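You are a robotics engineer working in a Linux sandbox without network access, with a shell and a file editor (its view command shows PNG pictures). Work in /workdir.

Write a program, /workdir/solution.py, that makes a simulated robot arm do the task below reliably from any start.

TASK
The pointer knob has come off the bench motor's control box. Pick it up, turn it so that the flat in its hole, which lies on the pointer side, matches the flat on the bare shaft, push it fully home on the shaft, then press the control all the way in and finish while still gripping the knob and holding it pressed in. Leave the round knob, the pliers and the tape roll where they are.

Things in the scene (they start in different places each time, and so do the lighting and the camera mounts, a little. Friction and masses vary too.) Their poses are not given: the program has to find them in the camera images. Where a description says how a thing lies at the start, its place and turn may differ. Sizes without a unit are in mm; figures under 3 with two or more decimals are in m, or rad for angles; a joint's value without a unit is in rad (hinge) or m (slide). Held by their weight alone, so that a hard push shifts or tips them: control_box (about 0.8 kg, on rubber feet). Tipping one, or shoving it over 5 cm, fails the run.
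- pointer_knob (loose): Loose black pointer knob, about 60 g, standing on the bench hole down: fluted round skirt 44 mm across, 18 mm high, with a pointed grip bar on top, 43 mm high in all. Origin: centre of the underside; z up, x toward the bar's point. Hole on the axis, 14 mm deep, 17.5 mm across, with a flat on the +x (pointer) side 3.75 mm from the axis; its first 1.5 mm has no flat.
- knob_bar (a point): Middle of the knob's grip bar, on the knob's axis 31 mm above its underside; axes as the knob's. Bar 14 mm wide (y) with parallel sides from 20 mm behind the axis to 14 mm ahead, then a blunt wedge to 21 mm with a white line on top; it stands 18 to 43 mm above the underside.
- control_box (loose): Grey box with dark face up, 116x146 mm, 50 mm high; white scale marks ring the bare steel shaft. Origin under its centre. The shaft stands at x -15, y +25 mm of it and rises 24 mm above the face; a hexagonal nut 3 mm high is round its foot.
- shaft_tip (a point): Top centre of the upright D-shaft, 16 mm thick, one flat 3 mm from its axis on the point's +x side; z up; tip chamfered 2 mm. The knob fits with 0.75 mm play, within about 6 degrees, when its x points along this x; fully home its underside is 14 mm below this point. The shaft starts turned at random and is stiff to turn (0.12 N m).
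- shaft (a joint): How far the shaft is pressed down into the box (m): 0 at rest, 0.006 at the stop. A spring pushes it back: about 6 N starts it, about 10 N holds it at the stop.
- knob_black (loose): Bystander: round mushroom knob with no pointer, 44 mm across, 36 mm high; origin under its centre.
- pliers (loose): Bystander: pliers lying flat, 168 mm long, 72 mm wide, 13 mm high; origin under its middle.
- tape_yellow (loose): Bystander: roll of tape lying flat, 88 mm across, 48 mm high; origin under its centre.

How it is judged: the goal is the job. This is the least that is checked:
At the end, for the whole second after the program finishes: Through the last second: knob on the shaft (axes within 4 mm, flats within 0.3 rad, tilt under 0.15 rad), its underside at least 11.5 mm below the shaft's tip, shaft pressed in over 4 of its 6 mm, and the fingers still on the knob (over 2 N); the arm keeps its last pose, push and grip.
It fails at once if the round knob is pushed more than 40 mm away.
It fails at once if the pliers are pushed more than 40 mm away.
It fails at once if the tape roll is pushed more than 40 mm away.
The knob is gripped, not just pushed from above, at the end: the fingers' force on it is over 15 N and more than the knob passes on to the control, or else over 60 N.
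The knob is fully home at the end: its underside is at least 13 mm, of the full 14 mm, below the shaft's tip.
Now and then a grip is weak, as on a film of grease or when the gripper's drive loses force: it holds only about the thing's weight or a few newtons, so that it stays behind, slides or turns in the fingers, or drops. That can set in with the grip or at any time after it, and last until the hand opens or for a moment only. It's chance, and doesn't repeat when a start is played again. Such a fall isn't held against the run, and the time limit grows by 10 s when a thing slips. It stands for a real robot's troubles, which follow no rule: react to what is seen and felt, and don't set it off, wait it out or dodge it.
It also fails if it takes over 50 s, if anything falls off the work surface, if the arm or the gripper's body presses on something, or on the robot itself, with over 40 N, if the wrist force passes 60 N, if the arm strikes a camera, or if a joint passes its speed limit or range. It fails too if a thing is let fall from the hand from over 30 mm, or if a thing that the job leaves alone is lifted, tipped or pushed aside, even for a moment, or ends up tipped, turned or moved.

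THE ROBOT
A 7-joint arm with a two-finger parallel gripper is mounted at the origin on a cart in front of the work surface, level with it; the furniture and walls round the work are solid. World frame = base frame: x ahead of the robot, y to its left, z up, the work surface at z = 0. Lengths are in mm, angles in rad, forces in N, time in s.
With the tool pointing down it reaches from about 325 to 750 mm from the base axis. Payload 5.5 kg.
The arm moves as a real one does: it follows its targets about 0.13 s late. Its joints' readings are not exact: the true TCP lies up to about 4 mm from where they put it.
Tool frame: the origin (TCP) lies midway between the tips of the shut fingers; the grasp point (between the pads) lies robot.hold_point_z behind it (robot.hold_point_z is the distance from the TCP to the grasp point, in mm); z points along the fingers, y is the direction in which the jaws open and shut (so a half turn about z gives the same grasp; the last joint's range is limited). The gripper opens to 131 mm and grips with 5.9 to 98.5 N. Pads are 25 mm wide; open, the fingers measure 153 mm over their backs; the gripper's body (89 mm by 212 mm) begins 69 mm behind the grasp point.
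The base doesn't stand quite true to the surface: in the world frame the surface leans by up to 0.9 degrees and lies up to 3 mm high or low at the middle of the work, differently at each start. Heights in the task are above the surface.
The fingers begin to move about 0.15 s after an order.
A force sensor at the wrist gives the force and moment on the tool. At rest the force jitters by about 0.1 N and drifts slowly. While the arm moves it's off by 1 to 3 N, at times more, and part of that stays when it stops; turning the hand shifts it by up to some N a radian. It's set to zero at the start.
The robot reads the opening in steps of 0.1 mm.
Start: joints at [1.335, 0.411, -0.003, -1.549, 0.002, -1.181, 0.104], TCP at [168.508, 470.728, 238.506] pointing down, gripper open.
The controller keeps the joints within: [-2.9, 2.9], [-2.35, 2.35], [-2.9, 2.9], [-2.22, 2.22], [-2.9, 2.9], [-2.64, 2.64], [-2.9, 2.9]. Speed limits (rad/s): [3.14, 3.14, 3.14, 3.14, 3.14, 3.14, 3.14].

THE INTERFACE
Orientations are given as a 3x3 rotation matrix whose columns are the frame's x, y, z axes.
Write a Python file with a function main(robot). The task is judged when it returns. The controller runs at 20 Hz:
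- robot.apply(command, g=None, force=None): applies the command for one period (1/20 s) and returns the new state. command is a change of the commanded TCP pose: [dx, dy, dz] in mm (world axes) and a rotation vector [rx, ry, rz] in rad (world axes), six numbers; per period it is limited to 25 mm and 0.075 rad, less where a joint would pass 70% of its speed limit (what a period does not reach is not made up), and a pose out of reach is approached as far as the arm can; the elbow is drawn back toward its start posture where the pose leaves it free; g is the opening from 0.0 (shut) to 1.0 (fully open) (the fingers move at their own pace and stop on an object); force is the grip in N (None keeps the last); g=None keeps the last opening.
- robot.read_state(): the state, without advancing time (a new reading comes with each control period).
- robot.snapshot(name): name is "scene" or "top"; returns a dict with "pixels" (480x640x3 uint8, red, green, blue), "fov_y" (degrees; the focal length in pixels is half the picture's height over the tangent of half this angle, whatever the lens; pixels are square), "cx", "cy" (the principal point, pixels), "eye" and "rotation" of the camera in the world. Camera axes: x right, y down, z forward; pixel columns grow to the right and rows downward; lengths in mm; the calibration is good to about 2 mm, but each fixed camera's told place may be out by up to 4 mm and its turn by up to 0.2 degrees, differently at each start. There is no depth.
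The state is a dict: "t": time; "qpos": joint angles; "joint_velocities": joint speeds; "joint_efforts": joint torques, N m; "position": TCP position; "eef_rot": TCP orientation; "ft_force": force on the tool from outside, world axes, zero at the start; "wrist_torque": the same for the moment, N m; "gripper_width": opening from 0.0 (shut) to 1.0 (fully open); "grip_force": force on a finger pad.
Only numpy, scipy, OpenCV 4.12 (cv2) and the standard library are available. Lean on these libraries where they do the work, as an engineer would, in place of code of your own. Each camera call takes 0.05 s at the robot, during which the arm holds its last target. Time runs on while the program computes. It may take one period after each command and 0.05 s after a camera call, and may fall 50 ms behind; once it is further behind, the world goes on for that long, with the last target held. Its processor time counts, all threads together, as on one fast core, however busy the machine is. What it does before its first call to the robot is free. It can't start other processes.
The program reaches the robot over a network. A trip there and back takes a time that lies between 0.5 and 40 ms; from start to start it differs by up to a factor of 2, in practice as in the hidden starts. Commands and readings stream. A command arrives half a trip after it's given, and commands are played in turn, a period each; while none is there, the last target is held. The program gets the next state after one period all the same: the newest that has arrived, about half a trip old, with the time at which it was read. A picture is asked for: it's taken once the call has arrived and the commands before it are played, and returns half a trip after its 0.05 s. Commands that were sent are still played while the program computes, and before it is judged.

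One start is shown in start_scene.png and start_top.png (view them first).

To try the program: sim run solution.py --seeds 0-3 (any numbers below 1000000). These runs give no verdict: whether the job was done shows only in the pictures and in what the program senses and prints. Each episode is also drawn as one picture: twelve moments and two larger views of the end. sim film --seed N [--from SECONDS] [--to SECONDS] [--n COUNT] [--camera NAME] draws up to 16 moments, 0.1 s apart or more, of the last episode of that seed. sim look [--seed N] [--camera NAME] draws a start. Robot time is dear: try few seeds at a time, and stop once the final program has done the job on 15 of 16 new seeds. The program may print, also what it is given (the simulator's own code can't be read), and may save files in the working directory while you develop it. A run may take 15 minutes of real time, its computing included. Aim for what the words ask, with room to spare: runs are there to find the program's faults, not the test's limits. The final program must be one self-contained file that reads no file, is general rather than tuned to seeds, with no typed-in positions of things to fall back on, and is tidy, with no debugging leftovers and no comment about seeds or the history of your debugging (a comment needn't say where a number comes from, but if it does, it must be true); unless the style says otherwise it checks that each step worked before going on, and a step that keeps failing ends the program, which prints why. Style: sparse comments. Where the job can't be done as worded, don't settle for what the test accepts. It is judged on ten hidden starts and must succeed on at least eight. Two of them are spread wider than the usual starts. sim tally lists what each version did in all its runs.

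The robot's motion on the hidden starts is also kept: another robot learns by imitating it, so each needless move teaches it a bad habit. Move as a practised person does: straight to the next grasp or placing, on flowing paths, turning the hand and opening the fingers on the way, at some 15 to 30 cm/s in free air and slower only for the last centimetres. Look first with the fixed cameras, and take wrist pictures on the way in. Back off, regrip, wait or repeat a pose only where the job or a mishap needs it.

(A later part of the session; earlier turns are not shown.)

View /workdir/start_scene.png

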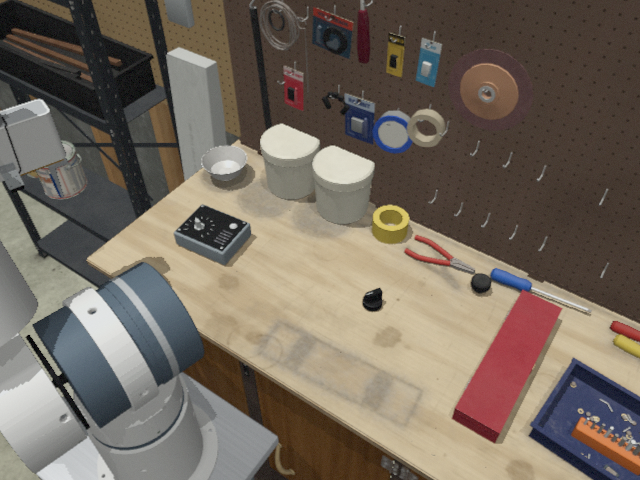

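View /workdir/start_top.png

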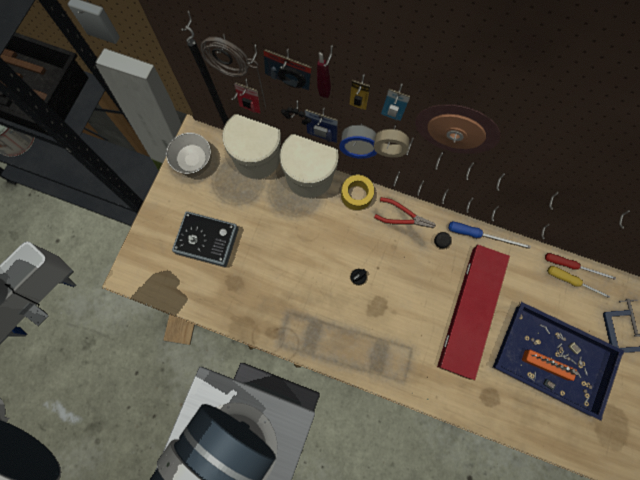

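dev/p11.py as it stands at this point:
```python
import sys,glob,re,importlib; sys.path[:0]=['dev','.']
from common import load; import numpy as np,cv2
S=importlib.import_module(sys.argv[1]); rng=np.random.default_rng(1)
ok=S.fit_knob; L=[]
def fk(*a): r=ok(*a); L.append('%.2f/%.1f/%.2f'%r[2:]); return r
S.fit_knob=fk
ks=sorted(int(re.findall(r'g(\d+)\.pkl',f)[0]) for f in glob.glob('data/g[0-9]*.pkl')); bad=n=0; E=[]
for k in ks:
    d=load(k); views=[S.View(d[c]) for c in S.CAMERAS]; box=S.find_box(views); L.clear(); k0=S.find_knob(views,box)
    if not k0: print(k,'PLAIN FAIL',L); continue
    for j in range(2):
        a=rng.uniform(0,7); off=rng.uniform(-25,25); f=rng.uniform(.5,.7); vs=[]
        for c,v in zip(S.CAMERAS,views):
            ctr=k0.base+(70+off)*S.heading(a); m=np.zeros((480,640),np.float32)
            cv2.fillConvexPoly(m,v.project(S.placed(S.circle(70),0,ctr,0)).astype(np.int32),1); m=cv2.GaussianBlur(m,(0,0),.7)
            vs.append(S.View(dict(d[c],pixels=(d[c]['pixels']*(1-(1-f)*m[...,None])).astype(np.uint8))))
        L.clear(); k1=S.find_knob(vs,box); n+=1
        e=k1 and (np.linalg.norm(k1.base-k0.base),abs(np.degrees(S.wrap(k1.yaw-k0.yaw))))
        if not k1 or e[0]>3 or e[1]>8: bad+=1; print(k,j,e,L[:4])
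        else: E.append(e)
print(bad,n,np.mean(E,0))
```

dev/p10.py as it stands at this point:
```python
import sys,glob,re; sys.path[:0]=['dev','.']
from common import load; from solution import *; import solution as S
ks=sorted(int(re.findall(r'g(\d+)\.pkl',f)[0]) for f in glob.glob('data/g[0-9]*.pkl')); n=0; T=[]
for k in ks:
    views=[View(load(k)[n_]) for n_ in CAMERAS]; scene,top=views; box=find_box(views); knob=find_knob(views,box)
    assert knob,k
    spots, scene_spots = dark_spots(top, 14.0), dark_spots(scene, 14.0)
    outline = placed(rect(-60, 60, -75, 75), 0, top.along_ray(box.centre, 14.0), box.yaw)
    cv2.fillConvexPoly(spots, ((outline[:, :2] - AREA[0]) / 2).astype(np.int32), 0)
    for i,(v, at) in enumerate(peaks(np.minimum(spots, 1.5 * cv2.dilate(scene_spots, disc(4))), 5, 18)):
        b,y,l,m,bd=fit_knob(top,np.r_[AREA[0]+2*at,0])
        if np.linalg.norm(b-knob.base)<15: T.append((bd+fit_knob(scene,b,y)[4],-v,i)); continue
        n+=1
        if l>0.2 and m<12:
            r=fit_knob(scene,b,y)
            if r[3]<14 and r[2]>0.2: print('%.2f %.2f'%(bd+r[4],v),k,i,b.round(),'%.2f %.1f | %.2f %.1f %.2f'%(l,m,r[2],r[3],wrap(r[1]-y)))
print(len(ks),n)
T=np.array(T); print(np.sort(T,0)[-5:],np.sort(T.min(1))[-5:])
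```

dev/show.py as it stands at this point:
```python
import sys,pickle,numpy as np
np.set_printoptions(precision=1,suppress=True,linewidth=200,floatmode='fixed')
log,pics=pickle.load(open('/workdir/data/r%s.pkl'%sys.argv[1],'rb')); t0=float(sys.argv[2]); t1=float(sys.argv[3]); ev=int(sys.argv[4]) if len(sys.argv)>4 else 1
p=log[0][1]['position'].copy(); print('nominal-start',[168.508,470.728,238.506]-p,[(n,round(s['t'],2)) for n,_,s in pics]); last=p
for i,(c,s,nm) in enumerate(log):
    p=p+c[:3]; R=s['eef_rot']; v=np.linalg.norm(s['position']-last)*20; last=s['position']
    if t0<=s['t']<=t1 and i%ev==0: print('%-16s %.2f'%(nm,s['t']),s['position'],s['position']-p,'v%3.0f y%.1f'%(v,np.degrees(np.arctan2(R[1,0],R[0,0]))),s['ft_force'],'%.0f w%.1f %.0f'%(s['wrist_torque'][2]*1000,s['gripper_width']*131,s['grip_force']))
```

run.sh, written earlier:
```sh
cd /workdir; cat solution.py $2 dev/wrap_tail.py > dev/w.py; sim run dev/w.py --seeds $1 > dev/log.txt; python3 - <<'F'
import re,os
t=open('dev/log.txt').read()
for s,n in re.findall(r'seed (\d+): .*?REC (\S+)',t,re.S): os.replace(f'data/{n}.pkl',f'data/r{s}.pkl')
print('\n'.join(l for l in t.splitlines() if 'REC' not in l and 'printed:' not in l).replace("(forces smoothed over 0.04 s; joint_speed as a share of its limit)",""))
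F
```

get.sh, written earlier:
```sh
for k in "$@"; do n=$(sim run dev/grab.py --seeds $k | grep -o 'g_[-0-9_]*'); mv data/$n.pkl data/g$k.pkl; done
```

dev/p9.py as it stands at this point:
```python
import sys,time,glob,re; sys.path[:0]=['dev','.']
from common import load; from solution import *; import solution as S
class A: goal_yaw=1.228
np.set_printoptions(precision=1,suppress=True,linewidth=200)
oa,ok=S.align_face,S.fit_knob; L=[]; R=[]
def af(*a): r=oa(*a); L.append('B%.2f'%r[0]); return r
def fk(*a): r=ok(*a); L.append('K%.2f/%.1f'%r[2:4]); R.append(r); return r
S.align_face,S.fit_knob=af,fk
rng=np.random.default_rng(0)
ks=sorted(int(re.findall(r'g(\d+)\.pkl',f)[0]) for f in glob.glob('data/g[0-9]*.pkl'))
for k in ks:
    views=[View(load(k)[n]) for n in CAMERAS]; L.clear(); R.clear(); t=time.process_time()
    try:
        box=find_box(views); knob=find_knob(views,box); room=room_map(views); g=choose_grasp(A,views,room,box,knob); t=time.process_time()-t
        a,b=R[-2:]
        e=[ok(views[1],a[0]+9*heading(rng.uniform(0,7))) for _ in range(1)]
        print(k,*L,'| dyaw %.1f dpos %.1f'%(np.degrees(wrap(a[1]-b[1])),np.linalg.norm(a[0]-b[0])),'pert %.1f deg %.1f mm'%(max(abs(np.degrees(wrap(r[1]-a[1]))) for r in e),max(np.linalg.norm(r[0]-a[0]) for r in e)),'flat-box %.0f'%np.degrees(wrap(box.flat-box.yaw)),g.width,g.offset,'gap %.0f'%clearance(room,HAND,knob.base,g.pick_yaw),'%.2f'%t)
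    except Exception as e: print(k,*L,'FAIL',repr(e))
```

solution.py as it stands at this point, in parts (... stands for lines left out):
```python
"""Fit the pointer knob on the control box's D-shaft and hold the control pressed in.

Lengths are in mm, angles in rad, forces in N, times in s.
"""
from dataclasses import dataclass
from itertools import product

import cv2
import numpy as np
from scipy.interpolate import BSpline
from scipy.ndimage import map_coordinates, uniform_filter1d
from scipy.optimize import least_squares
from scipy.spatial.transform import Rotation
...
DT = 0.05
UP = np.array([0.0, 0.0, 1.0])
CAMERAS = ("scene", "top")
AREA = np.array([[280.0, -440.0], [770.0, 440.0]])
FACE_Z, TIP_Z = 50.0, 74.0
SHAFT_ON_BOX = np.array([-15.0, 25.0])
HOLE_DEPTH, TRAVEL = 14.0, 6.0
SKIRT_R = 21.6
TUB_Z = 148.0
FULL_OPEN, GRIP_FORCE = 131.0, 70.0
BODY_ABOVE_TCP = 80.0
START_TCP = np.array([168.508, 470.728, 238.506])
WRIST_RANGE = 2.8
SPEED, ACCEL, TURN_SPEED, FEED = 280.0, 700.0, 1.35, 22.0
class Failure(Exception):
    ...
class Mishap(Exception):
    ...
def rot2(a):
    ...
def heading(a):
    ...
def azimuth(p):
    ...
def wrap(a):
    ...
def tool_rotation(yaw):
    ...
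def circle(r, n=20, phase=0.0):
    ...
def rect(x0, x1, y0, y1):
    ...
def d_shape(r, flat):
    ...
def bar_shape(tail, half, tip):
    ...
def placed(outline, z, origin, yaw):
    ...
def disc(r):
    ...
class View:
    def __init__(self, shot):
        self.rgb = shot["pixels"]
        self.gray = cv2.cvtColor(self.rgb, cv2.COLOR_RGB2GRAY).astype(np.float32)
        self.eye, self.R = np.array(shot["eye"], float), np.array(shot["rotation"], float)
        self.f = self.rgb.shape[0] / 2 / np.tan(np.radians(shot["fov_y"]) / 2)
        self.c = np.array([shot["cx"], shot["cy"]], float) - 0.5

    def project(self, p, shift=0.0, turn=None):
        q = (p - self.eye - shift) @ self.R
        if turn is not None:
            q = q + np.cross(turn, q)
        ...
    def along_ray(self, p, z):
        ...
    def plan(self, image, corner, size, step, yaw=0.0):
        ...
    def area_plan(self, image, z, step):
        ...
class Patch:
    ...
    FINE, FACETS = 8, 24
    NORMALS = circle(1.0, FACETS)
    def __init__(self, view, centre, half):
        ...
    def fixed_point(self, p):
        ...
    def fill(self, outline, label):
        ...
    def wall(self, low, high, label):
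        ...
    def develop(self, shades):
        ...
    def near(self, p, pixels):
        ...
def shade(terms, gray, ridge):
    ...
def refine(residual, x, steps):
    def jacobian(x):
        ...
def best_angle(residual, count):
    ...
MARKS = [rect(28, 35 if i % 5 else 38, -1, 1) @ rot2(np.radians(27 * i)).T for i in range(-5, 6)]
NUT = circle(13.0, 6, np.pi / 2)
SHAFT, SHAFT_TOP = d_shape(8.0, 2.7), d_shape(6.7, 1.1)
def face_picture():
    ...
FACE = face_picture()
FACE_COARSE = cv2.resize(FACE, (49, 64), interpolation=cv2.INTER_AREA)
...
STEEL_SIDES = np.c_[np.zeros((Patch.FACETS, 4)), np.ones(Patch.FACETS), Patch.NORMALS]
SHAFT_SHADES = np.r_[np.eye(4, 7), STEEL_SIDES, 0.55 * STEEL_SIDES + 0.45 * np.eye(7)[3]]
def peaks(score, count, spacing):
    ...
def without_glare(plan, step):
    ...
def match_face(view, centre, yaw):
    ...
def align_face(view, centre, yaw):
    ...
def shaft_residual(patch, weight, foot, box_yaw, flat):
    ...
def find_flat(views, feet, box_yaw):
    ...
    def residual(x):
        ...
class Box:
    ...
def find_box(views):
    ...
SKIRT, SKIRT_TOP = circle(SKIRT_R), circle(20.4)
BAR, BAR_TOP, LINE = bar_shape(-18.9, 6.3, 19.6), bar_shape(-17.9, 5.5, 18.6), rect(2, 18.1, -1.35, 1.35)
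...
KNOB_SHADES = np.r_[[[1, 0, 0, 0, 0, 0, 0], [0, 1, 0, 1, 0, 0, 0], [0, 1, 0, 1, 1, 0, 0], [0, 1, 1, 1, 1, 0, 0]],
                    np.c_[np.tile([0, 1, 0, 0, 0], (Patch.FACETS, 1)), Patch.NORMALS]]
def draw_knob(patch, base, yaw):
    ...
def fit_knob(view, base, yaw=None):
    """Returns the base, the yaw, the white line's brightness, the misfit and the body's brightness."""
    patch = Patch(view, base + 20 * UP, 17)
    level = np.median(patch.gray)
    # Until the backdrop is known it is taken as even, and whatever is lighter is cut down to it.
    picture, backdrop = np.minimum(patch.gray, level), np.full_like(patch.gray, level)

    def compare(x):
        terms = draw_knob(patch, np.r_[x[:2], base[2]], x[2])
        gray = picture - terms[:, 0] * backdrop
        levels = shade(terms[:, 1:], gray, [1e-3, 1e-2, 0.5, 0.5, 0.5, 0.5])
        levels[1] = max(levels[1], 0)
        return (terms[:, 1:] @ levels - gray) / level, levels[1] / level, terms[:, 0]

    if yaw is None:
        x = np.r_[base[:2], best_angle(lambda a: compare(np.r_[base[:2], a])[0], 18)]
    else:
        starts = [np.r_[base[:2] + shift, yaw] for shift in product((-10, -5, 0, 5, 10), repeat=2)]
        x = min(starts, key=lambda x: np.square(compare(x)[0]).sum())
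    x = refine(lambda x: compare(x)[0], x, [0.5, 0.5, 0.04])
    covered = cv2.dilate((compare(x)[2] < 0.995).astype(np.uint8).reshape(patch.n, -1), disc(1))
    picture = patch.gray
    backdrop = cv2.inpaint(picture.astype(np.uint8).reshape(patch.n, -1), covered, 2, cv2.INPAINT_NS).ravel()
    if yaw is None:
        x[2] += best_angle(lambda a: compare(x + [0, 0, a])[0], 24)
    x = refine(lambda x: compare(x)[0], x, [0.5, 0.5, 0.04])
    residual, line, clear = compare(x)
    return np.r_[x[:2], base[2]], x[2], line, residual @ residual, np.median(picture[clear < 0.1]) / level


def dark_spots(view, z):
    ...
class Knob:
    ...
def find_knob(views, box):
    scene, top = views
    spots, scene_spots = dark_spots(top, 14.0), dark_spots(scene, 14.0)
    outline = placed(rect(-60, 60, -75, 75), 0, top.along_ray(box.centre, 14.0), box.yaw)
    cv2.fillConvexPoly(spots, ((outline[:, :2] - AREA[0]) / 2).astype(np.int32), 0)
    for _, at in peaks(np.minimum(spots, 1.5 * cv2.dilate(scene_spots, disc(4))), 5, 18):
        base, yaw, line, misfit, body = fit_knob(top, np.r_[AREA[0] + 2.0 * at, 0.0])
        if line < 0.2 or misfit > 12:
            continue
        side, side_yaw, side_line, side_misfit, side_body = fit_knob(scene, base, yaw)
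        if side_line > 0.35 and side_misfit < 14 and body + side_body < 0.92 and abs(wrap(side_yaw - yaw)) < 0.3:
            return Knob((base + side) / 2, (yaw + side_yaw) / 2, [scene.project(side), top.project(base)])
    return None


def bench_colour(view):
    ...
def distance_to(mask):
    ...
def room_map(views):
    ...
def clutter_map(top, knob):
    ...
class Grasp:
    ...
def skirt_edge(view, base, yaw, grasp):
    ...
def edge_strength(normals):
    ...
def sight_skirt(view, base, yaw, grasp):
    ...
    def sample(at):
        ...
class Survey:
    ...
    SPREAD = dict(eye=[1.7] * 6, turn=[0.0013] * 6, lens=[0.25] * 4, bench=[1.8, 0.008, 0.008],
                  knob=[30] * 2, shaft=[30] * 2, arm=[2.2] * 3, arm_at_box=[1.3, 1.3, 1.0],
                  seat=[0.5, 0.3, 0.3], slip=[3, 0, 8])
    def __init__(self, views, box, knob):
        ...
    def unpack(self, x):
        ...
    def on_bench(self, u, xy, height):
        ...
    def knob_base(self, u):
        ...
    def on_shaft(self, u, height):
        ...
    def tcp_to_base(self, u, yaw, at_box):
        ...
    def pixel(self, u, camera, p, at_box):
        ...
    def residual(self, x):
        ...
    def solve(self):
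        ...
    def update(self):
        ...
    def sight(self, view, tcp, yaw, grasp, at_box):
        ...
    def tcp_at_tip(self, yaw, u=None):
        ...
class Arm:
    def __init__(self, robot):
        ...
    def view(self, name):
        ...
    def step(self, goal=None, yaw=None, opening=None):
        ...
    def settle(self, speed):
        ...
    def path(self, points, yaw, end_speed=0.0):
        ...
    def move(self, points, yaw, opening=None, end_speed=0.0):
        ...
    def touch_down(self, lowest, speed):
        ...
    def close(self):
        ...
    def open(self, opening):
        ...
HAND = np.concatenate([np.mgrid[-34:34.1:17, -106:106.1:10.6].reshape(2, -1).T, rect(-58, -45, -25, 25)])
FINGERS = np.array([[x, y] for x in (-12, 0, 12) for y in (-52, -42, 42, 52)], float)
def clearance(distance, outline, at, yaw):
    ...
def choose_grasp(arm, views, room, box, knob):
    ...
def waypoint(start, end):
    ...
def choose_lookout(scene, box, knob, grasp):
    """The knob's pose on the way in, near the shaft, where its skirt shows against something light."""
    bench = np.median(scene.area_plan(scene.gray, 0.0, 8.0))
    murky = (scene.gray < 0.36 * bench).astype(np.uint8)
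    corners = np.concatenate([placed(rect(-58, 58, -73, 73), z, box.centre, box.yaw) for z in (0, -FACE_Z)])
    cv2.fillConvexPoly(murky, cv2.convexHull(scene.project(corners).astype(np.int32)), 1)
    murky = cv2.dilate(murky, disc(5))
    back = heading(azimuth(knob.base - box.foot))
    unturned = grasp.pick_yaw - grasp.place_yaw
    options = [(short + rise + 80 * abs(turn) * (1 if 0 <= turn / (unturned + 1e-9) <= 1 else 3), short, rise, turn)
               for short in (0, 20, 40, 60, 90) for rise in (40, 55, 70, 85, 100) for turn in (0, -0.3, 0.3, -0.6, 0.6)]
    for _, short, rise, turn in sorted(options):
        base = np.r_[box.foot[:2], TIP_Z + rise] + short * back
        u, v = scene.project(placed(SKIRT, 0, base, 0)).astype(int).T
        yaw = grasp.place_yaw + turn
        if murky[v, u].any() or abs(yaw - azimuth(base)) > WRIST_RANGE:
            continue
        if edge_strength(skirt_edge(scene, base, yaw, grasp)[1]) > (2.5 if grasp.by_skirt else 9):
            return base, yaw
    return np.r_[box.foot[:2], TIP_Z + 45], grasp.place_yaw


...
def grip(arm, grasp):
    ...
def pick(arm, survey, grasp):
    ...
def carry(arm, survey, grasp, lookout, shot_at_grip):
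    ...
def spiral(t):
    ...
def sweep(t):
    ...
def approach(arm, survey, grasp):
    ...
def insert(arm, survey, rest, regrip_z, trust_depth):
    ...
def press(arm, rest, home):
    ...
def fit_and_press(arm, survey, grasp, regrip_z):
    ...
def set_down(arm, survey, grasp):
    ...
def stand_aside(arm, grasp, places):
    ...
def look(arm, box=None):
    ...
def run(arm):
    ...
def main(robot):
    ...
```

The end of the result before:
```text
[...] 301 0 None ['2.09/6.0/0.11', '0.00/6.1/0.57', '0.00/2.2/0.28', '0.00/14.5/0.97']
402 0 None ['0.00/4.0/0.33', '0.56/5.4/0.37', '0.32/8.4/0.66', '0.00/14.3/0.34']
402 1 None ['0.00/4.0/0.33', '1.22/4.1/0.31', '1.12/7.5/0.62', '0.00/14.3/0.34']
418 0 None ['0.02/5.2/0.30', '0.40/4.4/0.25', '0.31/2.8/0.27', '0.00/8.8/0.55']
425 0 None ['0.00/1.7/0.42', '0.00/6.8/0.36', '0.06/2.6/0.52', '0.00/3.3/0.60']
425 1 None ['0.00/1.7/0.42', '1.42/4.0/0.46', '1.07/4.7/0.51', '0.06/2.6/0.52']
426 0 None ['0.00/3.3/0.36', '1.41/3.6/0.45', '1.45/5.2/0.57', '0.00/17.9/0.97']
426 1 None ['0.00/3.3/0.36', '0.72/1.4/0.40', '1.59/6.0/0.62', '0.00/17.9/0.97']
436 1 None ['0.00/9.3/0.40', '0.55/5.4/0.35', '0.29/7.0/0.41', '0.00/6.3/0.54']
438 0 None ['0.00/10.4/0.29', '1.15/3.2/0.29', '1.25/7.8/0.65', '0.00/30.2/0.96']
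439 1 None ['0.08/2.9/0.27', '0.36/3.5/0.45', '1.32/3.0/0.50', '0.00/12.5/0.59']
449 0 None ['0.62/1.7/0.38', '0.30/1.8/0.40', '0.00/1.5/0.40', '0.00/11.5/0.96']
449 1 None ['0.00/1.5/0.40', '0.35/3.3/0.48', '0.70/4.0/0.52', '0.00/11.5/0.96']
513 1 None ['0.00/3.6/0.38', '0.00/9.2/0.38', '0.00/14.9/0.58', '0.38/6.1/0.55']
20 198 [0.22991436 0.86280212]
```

```bash
cd /workdir; cat > dev/e.py <<'E'
exec(open('dev/ed.py').read())
between('''    if yaw is None:
        x = np.r_[base[:2], best''','''    x = refine(lambda x: compare(x)[0], x, [0.5, 0.5, 0.04])
    covered''','''    starts = [np.r_[base[:2] + shift, yaw or 0.0] for shift in product((-10, -5, 0, 5, 10), repeat=2)]
    x = min(starts, key=lambda x: np.square(compare(x)[0]).sum())
    if yaw is None:
        x[2] = best_angle(lambda a: compare(x + [0, 0, a])[0], 18)
''')
rep('''    return np.r_[x[:2], base[2]], x[2], line, residual @ residual, np.median(picture[clear < 0.1]) / level''','''    return np.r_[x[:2], base[2]], x[2], line, residual @ residual, np.median(picture[clear < 0.1]) / view.bench_gray''')
rep('''        self.c = np.array([shot["cx"], shot["cy"]], float) - 0.5
''','''        self.c = np.array([shot["cx"], shot["cy"]], float) - 0.5

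    @cached_property
    def bench_gray(self):
        return np.median(self.area_plan(self.gray, 0.0, 8.0))
''')
rep('from itertools','from functools import cached_property\nfrom itertools')
rep('''    bench = np.median(scene.area_plan(scene.gray, 0.0, 8.0))
    murky = (scene.gray < 0.36 * bench)''','''    murky = (scene.gray < 0.36 * scene.bench_gray)''')
rep('side_line > 0.35 and','side_line > 0.25 and')
rep('body + side_body < 0.92','body + side_body < 0.9')
save()
E
python3 dev/e.py; awk 'length>120' solution.py; export OMP_NUM_THREADS=1; python3 dev/p11.py solution > dev/ob & python3 dev/p10.py > dev/oa; wait; cat dev/ob dev/oa
```

```text
9 1 None ['0.00/3.1/0.16', '0.00/4.8/0.29', '0.33/22.5/0.19', '0.62/12.9/0.48']
15 1 None ['0.00/3.9/0.38', '0.04/5.1/0.26', '0.11/8.1/0.50', '0.00/10.2/0.54']
213 0 None ['0.00/4.8/0.36', '0.02/2.8/0.28', '0.23/17.5/0.29', '1.45/10.3/0.37']
229 1 None ['0.00/1.2/0.34', '0.35/4.1/0.24', '0.00/16.3/0.18', '0.12/12.8/0.25']
301 0 None ['2.09/6.0/0.07', '0.00/6.5/0.39', '0.00/2.2/0.29', '0.00/25.0/0.52']
425 0 None ['0.00/1.7/0.40', '0.00/6.8/0.21', '0.00/3.0/0.53', '0.00/3.3/0.54']
513 1 None ['0.00/3.6/0.38', '0.00/8.9/0.28', '0.05/19.5/0.57', '0.16/5.6/0.48']
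7 198 [0.23200804 0.8314811 ]
1.02 0.65 12 3 [ 734. -353.    0.] 0.27 7.3 | 0.42 10.1 -0.02
1.25 0.50 13 3 [626. 365.   0.] 1.26 6.0 | 0.28 6.1 0.12
0.97 0.56 206 3 [ 722. -348.    0.] 0.62 7.3 | 0.56 11.7 0.11
0.90 0.73 215 2 [604. 396.   0.] 1.12 6.3 | 0.52 7.0 -0.46
0.99 0.61 219 2 [621. 366.   0.] 1.14 5.9 | 1.68 5.1 -0.50
0.99 0.53 401 4 [647. 357.   0.] 0.82 5.9 | 0.24 4.1 0.36
0.95 0.61 423 4 [613. 383.   0.] 1.19 5.7 | 1.60 4.3 -0.33
1.10 0.53 429 4 [ 735. -350.    0.] 0.25 6.3 | 0.46 10.7 0.00
0.90 0.64 435 3 [613. 395.   0.] 0.43 5.0 | 0.89 4.0 -0.10
0.97 0.59 436 3 [615. 397.   0.] 0.72 7.2 | 0.28 2.4 -0.43
0.94 0.67 437 3 [619. 372.   0.] 1.47 6.9 | 0.75 4.3 -1.02
0.87 0.78 438 3 [619. 370.   0.] 1.32 8.1 | 1.38 4.2 -0.35
0.85 0.68 440 3 [607. 397.   0.] 1.04 7.1 | 2.09 4.6 -0.22
99 394
[[ 0.73992091 -0.77852494  1.        ]
 [ 0.76857018 -0.76680529  1.        ]
 [ 0.77301371 -0.76177728  1.        ]
 [ 0.7844435  -0.60922682  3.        ]
 [ 0.78575033 -0.59552056  4.        ]] [-0.77852494 -0.76680529 -0.76177728 -0.60922682 -0.59552056]
```

```bash
cd /workdir; bash dev/get.sh $(seq 600 669); sed -i 's/^for k in ks:/for k in [k for k in ks if k>=int(sys.argv[1])]:/' dev/p9.py; OMP_NUM_THREADS=1 python3 dev/p9.py 513
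```

```bash
cd /workdir; bash dev/run.sh 512 dev/inj2.py; python3 dev/show.py 512 10.7 13.5 2
```

```text
513 B0.93 B0.93 K0.74/3.1 K1.69/6.9 | dyaw -3.5 dpos 9.4 pert 0.3 deg 0.0 mm flat-box -11 14.0 0 gap 114 0.41
600 B0.92 B0.90 K1.41/2.5 K1.04/4.2 | dyaw -2.8 dpos 6.7 pert 0.0 deg 0.0 mm flat-box 20 14.0 0 gap 200 0.34
601 B0.90 B0.90 K1.23/1.7 K1.21/2.7 | dyaw -1.0 dpos 11.8 pert 0.2 deg 0.0 mm flat-box 27 14.0 0 gap 180 0.35
602 B0.94 B0.94 K1.00/1.8 K0.83/1.3 | dyaw -2.5 dpos 7.8 pert 0.3 deg 0.2 mm flat-box -4 14.0 0 gap 126 0.41
603 B0.93 B0.93 K0.00/1.8 K0.74/0.5 K0.81/0.9 | dyaw -2.6 dpos 13.5 pert 0.1 deg 0.2 mm flat-box 1 14.0 0 gap 72 0.48
604 B0.91 B0.95 K0.71/1.6 K0.90/1.9 | dyaw -1.4 dpos 5.2 pert 0.7 deg 0.0 mm flat-box 20 14.0 0 gap 99 0.33
605 B0.91 B0.92 K0.84/1.0 K1.12/2.3 | dyaw -1.8 dpos 7.8 pert 0.0 deg 0.0 mm flat-box 23 14.0 0 gap 64 0.34
606 B0.91 B0.92 K1.47/1.7 K1.14/2.6 | dyaw 3.5 dpos 6.7 pert 0.3 deg 0.0 mm flat-box 16 14.0 0 gap 82 0.32
607 B0.94 B0.94 K0.81/0.8 K0.84/1.2 | dyaw 1.4 dpos 2.7 pert 0.2 deg 0.1 mm flat-box 20 14.0 0 gap 46 0.38
608 B0.93 B0.94 K0.56/1.2 K0.62/1.5 | dyaw 0.6 dpos 0.2 pert 0.4 deg 0.1 mm flat-box 5 14.0 0 gap 43 0.34
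609 B0.90 B0.91 K1.19/1.4 K1.21/1.9 | dyaw 0.7 dpos 3.7 pert 0.1 deg 0.1 mm flat-box 24 14.0 0 gap 34 0.37
610 B0.94 B0.95 K0.93/1.2 K0.77/1.2 | dyaw 0.1 dpos 6.1 pert 0.2 deg 0.0 mm flat-box 22 14.0 0 gap 80 0.32
611 B0.87 B0.92 K0.00/7.8 K0.74/0.8 K0.92/2.1 | dyaw -0.9 dpos 4.8 pert 0.2 deg 0.0 mm flat-box -12 14.0 0 gap 32 0.47
612 B0.91 B0.91 K0.78/2.6 K0.91/2.7 | dyaw -5.1 dpos 7.7 pert 1.0 deg 0.1 mm flat-box -24 14.0 0 gap 75 0.32
613 B0.91 B0.91 K0.26/2.6 K0.94/8.6 | dyaw 2.2 dpos 13.1 pert 6.9 deg 0.1 mm flat-box -26 41.0 0 gap 23 0.36
614 B0.95 B0.94 K0.93/2.7 K0.87/2.2 | dyaw 0.5 dpos 9.5 pert 1.2 deg 0.2 mm flat-box -9 14.0 0 gap 23 0.36
615 B0.92 B0.92 K0.91/1.3 K1.06/2.5 | dyaw 5.2 dpos 3.9 pert 1.1 deg 0.1 mm flat-box -17 14.0 0 gap 130 0.34
616 B0.91 B0.92 K1.21/1.6 K1.24/3.8 | dyaw -5.4 dpos 5.6 pert 0.5 deg 0.0 mm flat-box 10 14.0 0 gap 52 0.36
617 B0.91 B0.93 K0.00/4.0 K0.81/1.3 K1.11/2.7 | dyaw -2.0 dpos 10.0 pert 1.0 deg 0.0 mm flat-box -13 14.0 0 gap 109 0.47
618 B0.91 B0.91 K1.03/2.5 K1.16/3.5 | dyaw 0.6 dpos 5.7 pert 0.0 deg 0.0 mm flat-box 22 14.0 0 gap 49 0.40
619 B0.91 B0.93 K0.51/2.0 K0.93/2.4 | dyaw -3.0 dpos 6.5 pert 1.9 deg 0.2 mm flat-box 21 14.0 0 gap 230 0.32
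620 B0.89 B0.90 K0.84/1.7 K1.11/2.9 | dyaw 1.6 dpos 11.5 pert 0.8 deg 0.0 mm flat-box 11 14.0 0 gap 81 0.32
621 B0.93 B0.91 K0.82/1.7 K1.06/2.0 | dyaw -0.9 dpos 1.8 pert 0.3 deg 0.0 mm flat-box 9 14.0 0 gap 158 0.33
622 B0.89 B0.88 K0.91/1.5 K1.29/3.4 | dyaw -1.9 dpos 5.7 pert 0.0 deg 0.0 mm flat-box -16 14.0 0 gap 180 0.37
623 B0.95 B0.94 K0.00/4.1 K0.52/1.0 K0.78/1.2 | dyaw -3.2 dpos 8.8 pert 0.6 deg 0.0 mm flat-box -4 14.0 0 gap 173 0.46
624 B0.90 B0.91 K1.37/2.8 K1.30/1.9 | dyaw -2.5 dpos 8.3 pert 1.0 deg 0.1 mm flat-box 11 14.0 0 gap 102 0.38
625 B0.92 B0.93 K0.93/2.8 K1.29/4.0 | dyaw -1.1 dpos 10.5 pert 0.9 deg 0.2 mm flat-box 3 14.0 0 gap 93 0.31
626 B0.92 B0.91 K1.29/2.9 K1.26/3.2 | dyaw -1.0 dpos 2.0 pert 0.3 deg 0.1 mm flat-box -13 41.0 0 gap 28 0.34
627 B0.93 B0.93 K1.09/1.9 K0.95/3.3 | dyaw -0.9 dpos 6.4 pert 0.1 deg 0.0 mm flat-box 14 14.0 0 gap 101 0.40
628 B0.94 B0.94 K0.00/4.2 K0.79/0.5 K0.67/0.7 | dyaw -1.1 dpos 10.6 pert 0.3 deg 0.0 mm flat-box -26 14.0 0 gap 101 0.45
629 B0.92 B0.91 K0.72/0.7 K1.14/2.0 | dyaw -1.7 dpos 3.6 pert 0.6 deg 0.1 mm flat-box 17 14.0 0 gap 33 0.34
630 B0.92 B0.92 K0.80/1.6 K0.88/2.3 | dyaw 3.6 dpos 7.6 pert 0.2 deg 0.0 mm flat-box -3 14.0 0 gap 131 0.34
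631 B0.92 B0.93 K1.00/1.0 K0.96/1.7 | dyaw -0.4 dpos 5.5 pert 0.2 deg 0.0 mm flat-box 9 14.0 0 gap 68 0.34
632 B0.92 B0.93 K0.65/0.5 K1.02/1.7 | dyaw -0.1 dpos 4.5 pert 0.1 deg 0.1 mm flat-box -23 14.0 0 gap 120 0.37
633 B0.92 B0.94 K1.05/3.0 K1.12/2.8 | dyaw -0.6 dpos 0.4 pert 0.6 deg 0.1 mm flat-box -9 14.0 0 gap 137 0.32
634 B0.94 B0.93 K0.00/2.7 K0.61/1.1 K0.92/1.0 | dyaw 4.7 dpos 7.5 pert 0.1 deg 0.0 mm flat-box -9 41.0 0 gap 31 0.39
635 B0.93 B0.91 K1.31/2.0 K0.88/1.1 | dyaw -1.2 dpos 9.0 pert 0.5 deg 0.1 mm flat-box -2 14.0 0 gap 19 0.33
636 B0.93 B0.94 K0.13/8.4 K0.99/1.7 K0.77/1.1 | dyaw 1.0 dpos 6.7 pert 0.2 deg 0.0 mm flat-box 1 14.0 0 gap 266 0.43
637 B0.93 B0.95 K0.00/5.4 K0.68/0.7 K0.69/0.8 | dyaw 0.6 dpos 1.1 pert 0.2 deg 0.1 mm flat-box 10 14.0 0 gap 118 0.44
638 B0.92 B0.92 K1.00/1.5 K1.06/1.6 | dyaw -1.0 dpos 0.3 pert 0.7 deg 0.1 mm flat-box 10 14.0 0 gap 104 0.34
639 B0.93 B0.94 K1.19/1.6 K0.70/1.3 | dyaw -5.6 dpos 0.8 pert 0.5 deg 0.0 mm flat-box -22 14.0 0 gap 33 0.38
640 B0.93 B0.95 K1.11/1.1 K0.85/1.7 | dyaw -0.5 dpos 8.9 pert 0.0 deg 0.0 mm flat-box -20 14.0 0 gap 74 0.38
641 B0.92 B0.94 K0.85/1.4 K0.84/1.2 | dyaw -3.7 dpos 7.2 pert 0.4 deg 0.0 mm flat-box -22 14.0 0 gap 178 0.34
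642 B0.92 B0.91 K0.03/4.8 K0.83/0.9 K1.08/2.2 | dyaw 1.6 dpos 7.1 pert 0.2 deg 0.0 mm flat-box -17 41.0 0 gap 21 0.47
643 B0.92 B0.92 K1.43/1.5 K1.20/2.0 | dyaw 0.0 dpos 3.1 pert 0.2 deg 0.1 mm flat-box 29 14.0 0 gap 30 0.35
644 B0.91 B0.89 K1.10/2.3 K0.83/2.7 | dyaw 2.2 dpos 6.8 pert 0.0 deg 0.1 mm flat-box -19 14.0 0 gap 228 0.41
645 B0.86 B0.89 K1.07/3.4 K1.18/2.4 | dyaw 3.4 dpos 9.2 pert 0.1 deg 0.0 mm flat-box 3 14.0 0 gap 97 0.33
646 B0.91 B0.91 K0.82/1.2 K1.08/1.9 | dyaw -0.7 dpos 4.4 pert 98.2 deg 1.5 mm flat-box 3 14.0 0 gap 107 0.39
647 B0.90 B0.90 K0.00/1.8 K1.25/0.6 K0.95/6.9 | dyaw -1.7 dpos 0.3 pert 0.3 deg 0.0 mm flat-box -23 14.0 0 gap 20 0.48
648 B0.92 B0.91 K0.98/1.2 K0.74/1.8 | dyaw 0.2 dpos 2.4 pert 0.2 deg 0.1 mm flat-box -27 14.0 0 gap 145 0.34
649 B0.91 B0.88 K0.91/2.9 K1.07/4.0 | dyaw 4.2 dpos 14.0 pert 2.9 deg 0.1 mm flat-box -12 14.0 0 gap 245 0.34
650 B0.91 B0.91 K1.40/1.4 K1.12/1.9 | dyaw -1.3 dpos 9.0 pert 0.5 deg 0.0 mm flat-box -7 14.0 0 gap 171 0.39
651 B0.90 B0.93 K1.00/1.1 K0.92/2.1 | dyaw -0.2 dpos 4.2 pert 0.1 deg 0.0 mm flat-box 5 41.0 0 gap 30 0.31
652 B0.88 B0.88 K1.07/2.0 K0.76/1.6 | dyaw 7.7 dpos 4.6 pert 0.9 deg 0.1 mm flat-box 17 41.0 0 gap 36 0.37
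653 B0.94 B0.95 K0.00/5.4 K0.91/1.0 K1.03/2.6 | dyaw -0.3 dpos 7.1 pert 0.2 deg 0.0 mm flat-box 10 14.0 0 gap 218 0.46
654 B0.92 B0.92 K0.95/1.1 K0.99/3.1 | dyaw -2.2 dpos 5.3 pert 0.1 deg 0.0 mm flat-box 6 14.0 0 gap 222 0.31
655 B0.92 B0.91 K1.02/2.2 K1.03/3.9 | dyaw 0.4 dpos 1.3 pert 0.5 deg 0.1 mm flat-box -8 14.0 0 gap 101 0.34
656 B0.93 B0.92 K1.23/2.5 K0.62/2.5 | dyaw -1.4 dpos 1.6 pert 0.4 deg 0.3 mm flat-box 9 14.0 0 gap 51 0.34
657 B0.94 B0.93 K1.18/1.3 K0.75/0.8 | dyaw 2.6 dpos 4.1 pert 0.5 deg 0.0 mm flat-box -18 14.0 0 gap 150 0.34
658 B0.92 B0.95 K0.87/1.6 K1.06/2.1 | dyaw -1.7 dpos 2.6 pert 1.1 deg 0.1 mm flat-box -18 14.0 0 gap 132 0.33
659 B0.92 B0.91 K1.34/1.3 K1.06/1.1 | dyaw -0.8 dpos 4.4 pert 0.0 deg 0.0 mm flat-box -6 14.0 0 gap 127 0.37
660 B0.92 B0.93 K0.77/2.0 K1.00/3.2 | dyaw -0.0 dpos 2.3 pert 0.0 deg 0.0 mm flat-box 9 14.0 0 gap 148 0.38
661 B0.94 B0.92 K0.95/1.8 K0.72/0.9 | dyaw 4.0 dpos 3.4 pert 1.6 deg 0.3 mm flat-box -1 14.0 0 gap 143 0.33
662 B0.92 B0.96 K0.51/1.1 K0.93/2.6 | dyaw 2.0 dpos 10.4 pert 0.3 deg 0.4 mm flat-box -3 14.0 0 gap 62 0.32
663 B0.93 B0.94 K0.81/1.8 K0.97/2.7 | dyaw 3.5 dpos 4.3 pert 0.7 deg 0.1 mm flat-box -15 41.0 0 gap 32 0.34
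664 B0.90 B0.91 K0.99/1.2 K0.79/0.8 | dyaw 1.2 dpos 13.4 pert 0.4 deg 0.0 mm flat-box -23 14.0 0 gap 185 0.34
665 B0.94 B0.95 K0.62/1.0 K0.85/2.1 | dyaw -1.3 dpos 3.5 pert 0.2 deg 0.0 mm flat-box 15 14.0 0 gap 103 0.32
666 B0.90 B0.92 K0.03/6.6 K1.27/1.1 K1.39/1.7 | dyaw 2.2 dpos 4.8 pert 0.4 deg 0.1 mm flat-box 11 41.0 -5 gap -4 0.41
667 B0.93 B0.93 K0.71/2.4 K0.74/1.6 | dyaw -8.3 dpos 3.0 pert 0.9 deg 0.1 mm flat-box 17 14.0 0 gap 135 0.34
668 B0.91 B0.93 K0.00/3.5 K0.54/1.2 K0.77/1.0 | dyaw -1.7 dpos 4.3 pert 0.2 deg 0.1 mm flat-box 4 14.0 0 gap 169 0.44
669 B0.93 B0.96 K0.73/1.6 K0.93/2.2 | dyaw -0.8 dpos 5.5 pert 0.3 deg 0.0 mm flat-box -2 14.0 0 gap 195 0.33
```

```text
seed 512: ran (13.9 s, 0.39 s of it while the program computed)
  peaks : {'wrist_N': 20.07, 'joint_speed': 0.29}
    Done: the knob is home (flats felt to engage) and the control is held 6.0 mm in, with a push of 20 N and a grip of 70 N.
seed 512 drawn, picture: /workdir/pics/film_249_512.png
1 run
nominal-start [ 1.0 -0.3  0.3] [('scene', 0.07), ('top', 0.13), ('scene', 4.7), ('scene', 7.83)]
insert<fit_and_press 10.78 [406.4 254.8  78.1] [ 0.8 -0.8  0.4] v  2 y161.1 [-2.1 -0.7  7.0] 8 w13.7 70
insert<fit_and_press 10.88 [406.4 254.8  77.8] [ 0.8 -2.0  0.1] v  3 y156.1 [-3.1 -3.4  7.9] 45 w13.7 70
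insert<fit_and_press 10.97 [406.5 254.7  77.6] [ 1.2 -1.6 -0.1] v  2 y152.2 [-2.6 -4.7  7.3] 114 w13.7 70
insert<fit_and_press 11.07 [406.4 254.7  77.5] [ 1.4 -1.2 -0.2] v  1 y150.4 [-1.5 -5.2  7.7] 135 w13.7 70
insert<fit_and_press 11.18 [406.5 254.7  77.1] [ 1.7 -0.7 -0.6] v  9 y153.0 [-3.4 -2.7  6.8] 17 w13.7 70
press<fit_and_press 11.28 [406.3 254.9  76.1] [ 1.7 -0.4 -0.9] v  5 y158.1 [-0.9 -1.3  8.8] 9 w13.7 70
press<fit_and_press 11.38 [406.2 255.1  76.0] [ 1.6 -0.2 -0.2] v  2 y161.1 [-2.4  0.1  8.2] 1 w13.7 70
press<fit_and_press 11.47 [406.3 255.1  75.5] [ 1.6 -0.2 -0.5] v  3 y162.0 [-2.1 -0.4  8.6] -4 w13.7 70
press<fit_and_press 11.57 [406.3 255.2  75.5] [ 1.7 -0.1 -0.2] v  2 y162.3 [-2.4 -0.9  9.1] -9 w13.7 70
press<fit_and_press 11.68 [406.3 255.2  75.5] [ 1.7 -0.1  0.1] v  1 y162.4 [-2.6 -1.1  8.8] -9 w13.7 70
press<fit_and_press 11.78 [406.3 255.2  75.5] [ 1.7 -0.1  0.3] v  1 y162.5 [-2.8 -1.5  8.7] 1 w13.7 70
press<fit_and_press 11.88 [406.3 255.3  75.6] [ 1.7 -0.0  0.7] v  1 y162.6 [-2.6 -1.6  8.6] -4 w13.7 70
press<fit_and_press 11.97 [406.3 255.2  75.7] [ 1.7 -0.1  1.1] v  1 y162.6 [-2.5 -1.4  8.7] 3 w13.7 70
press<fit_and_press 12.07 [406.2 255.2  75.7] [ 1.6 -0.1  1.4] v  1 y162.6 [-1.9 -1.5  8.8] 1 w13.7 70
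press<fit_and_press 12.18 [406.2 255.2  75.3] [ 1.6 -0.1  1.3] v  2 y162.6 [-2.1 -0.8 11.5] -2 w13.7 70
press<fit_and_press 12.28 [406.2 255.2  75.2] [ 1.6 -0.1  1.4] v  1 y162.6 [-2.2 -0.4 16.5] -12 w13.7 70
press<fit_and_press 12.38 [406.2 255.2  75.2] [ 1.6 -0.1  1.4] v  1 y162.6 [-2.7 -0.3 18.5] 2 w13.7 70
press<fit_and_press 12.47 [406.3 255.2  75.2] [ 1.6 -0.1  1.3] v  0 y162.6 [-3.1 -0.6 18.8] -6 w13.7 70
press<fit_and_press 12.57 [406.3 255.2  75.1] [ 1.7 -0.1  1.3] v  0 y162.6 [-3.2 -0.7 19.3] -10 w13.7 70
```

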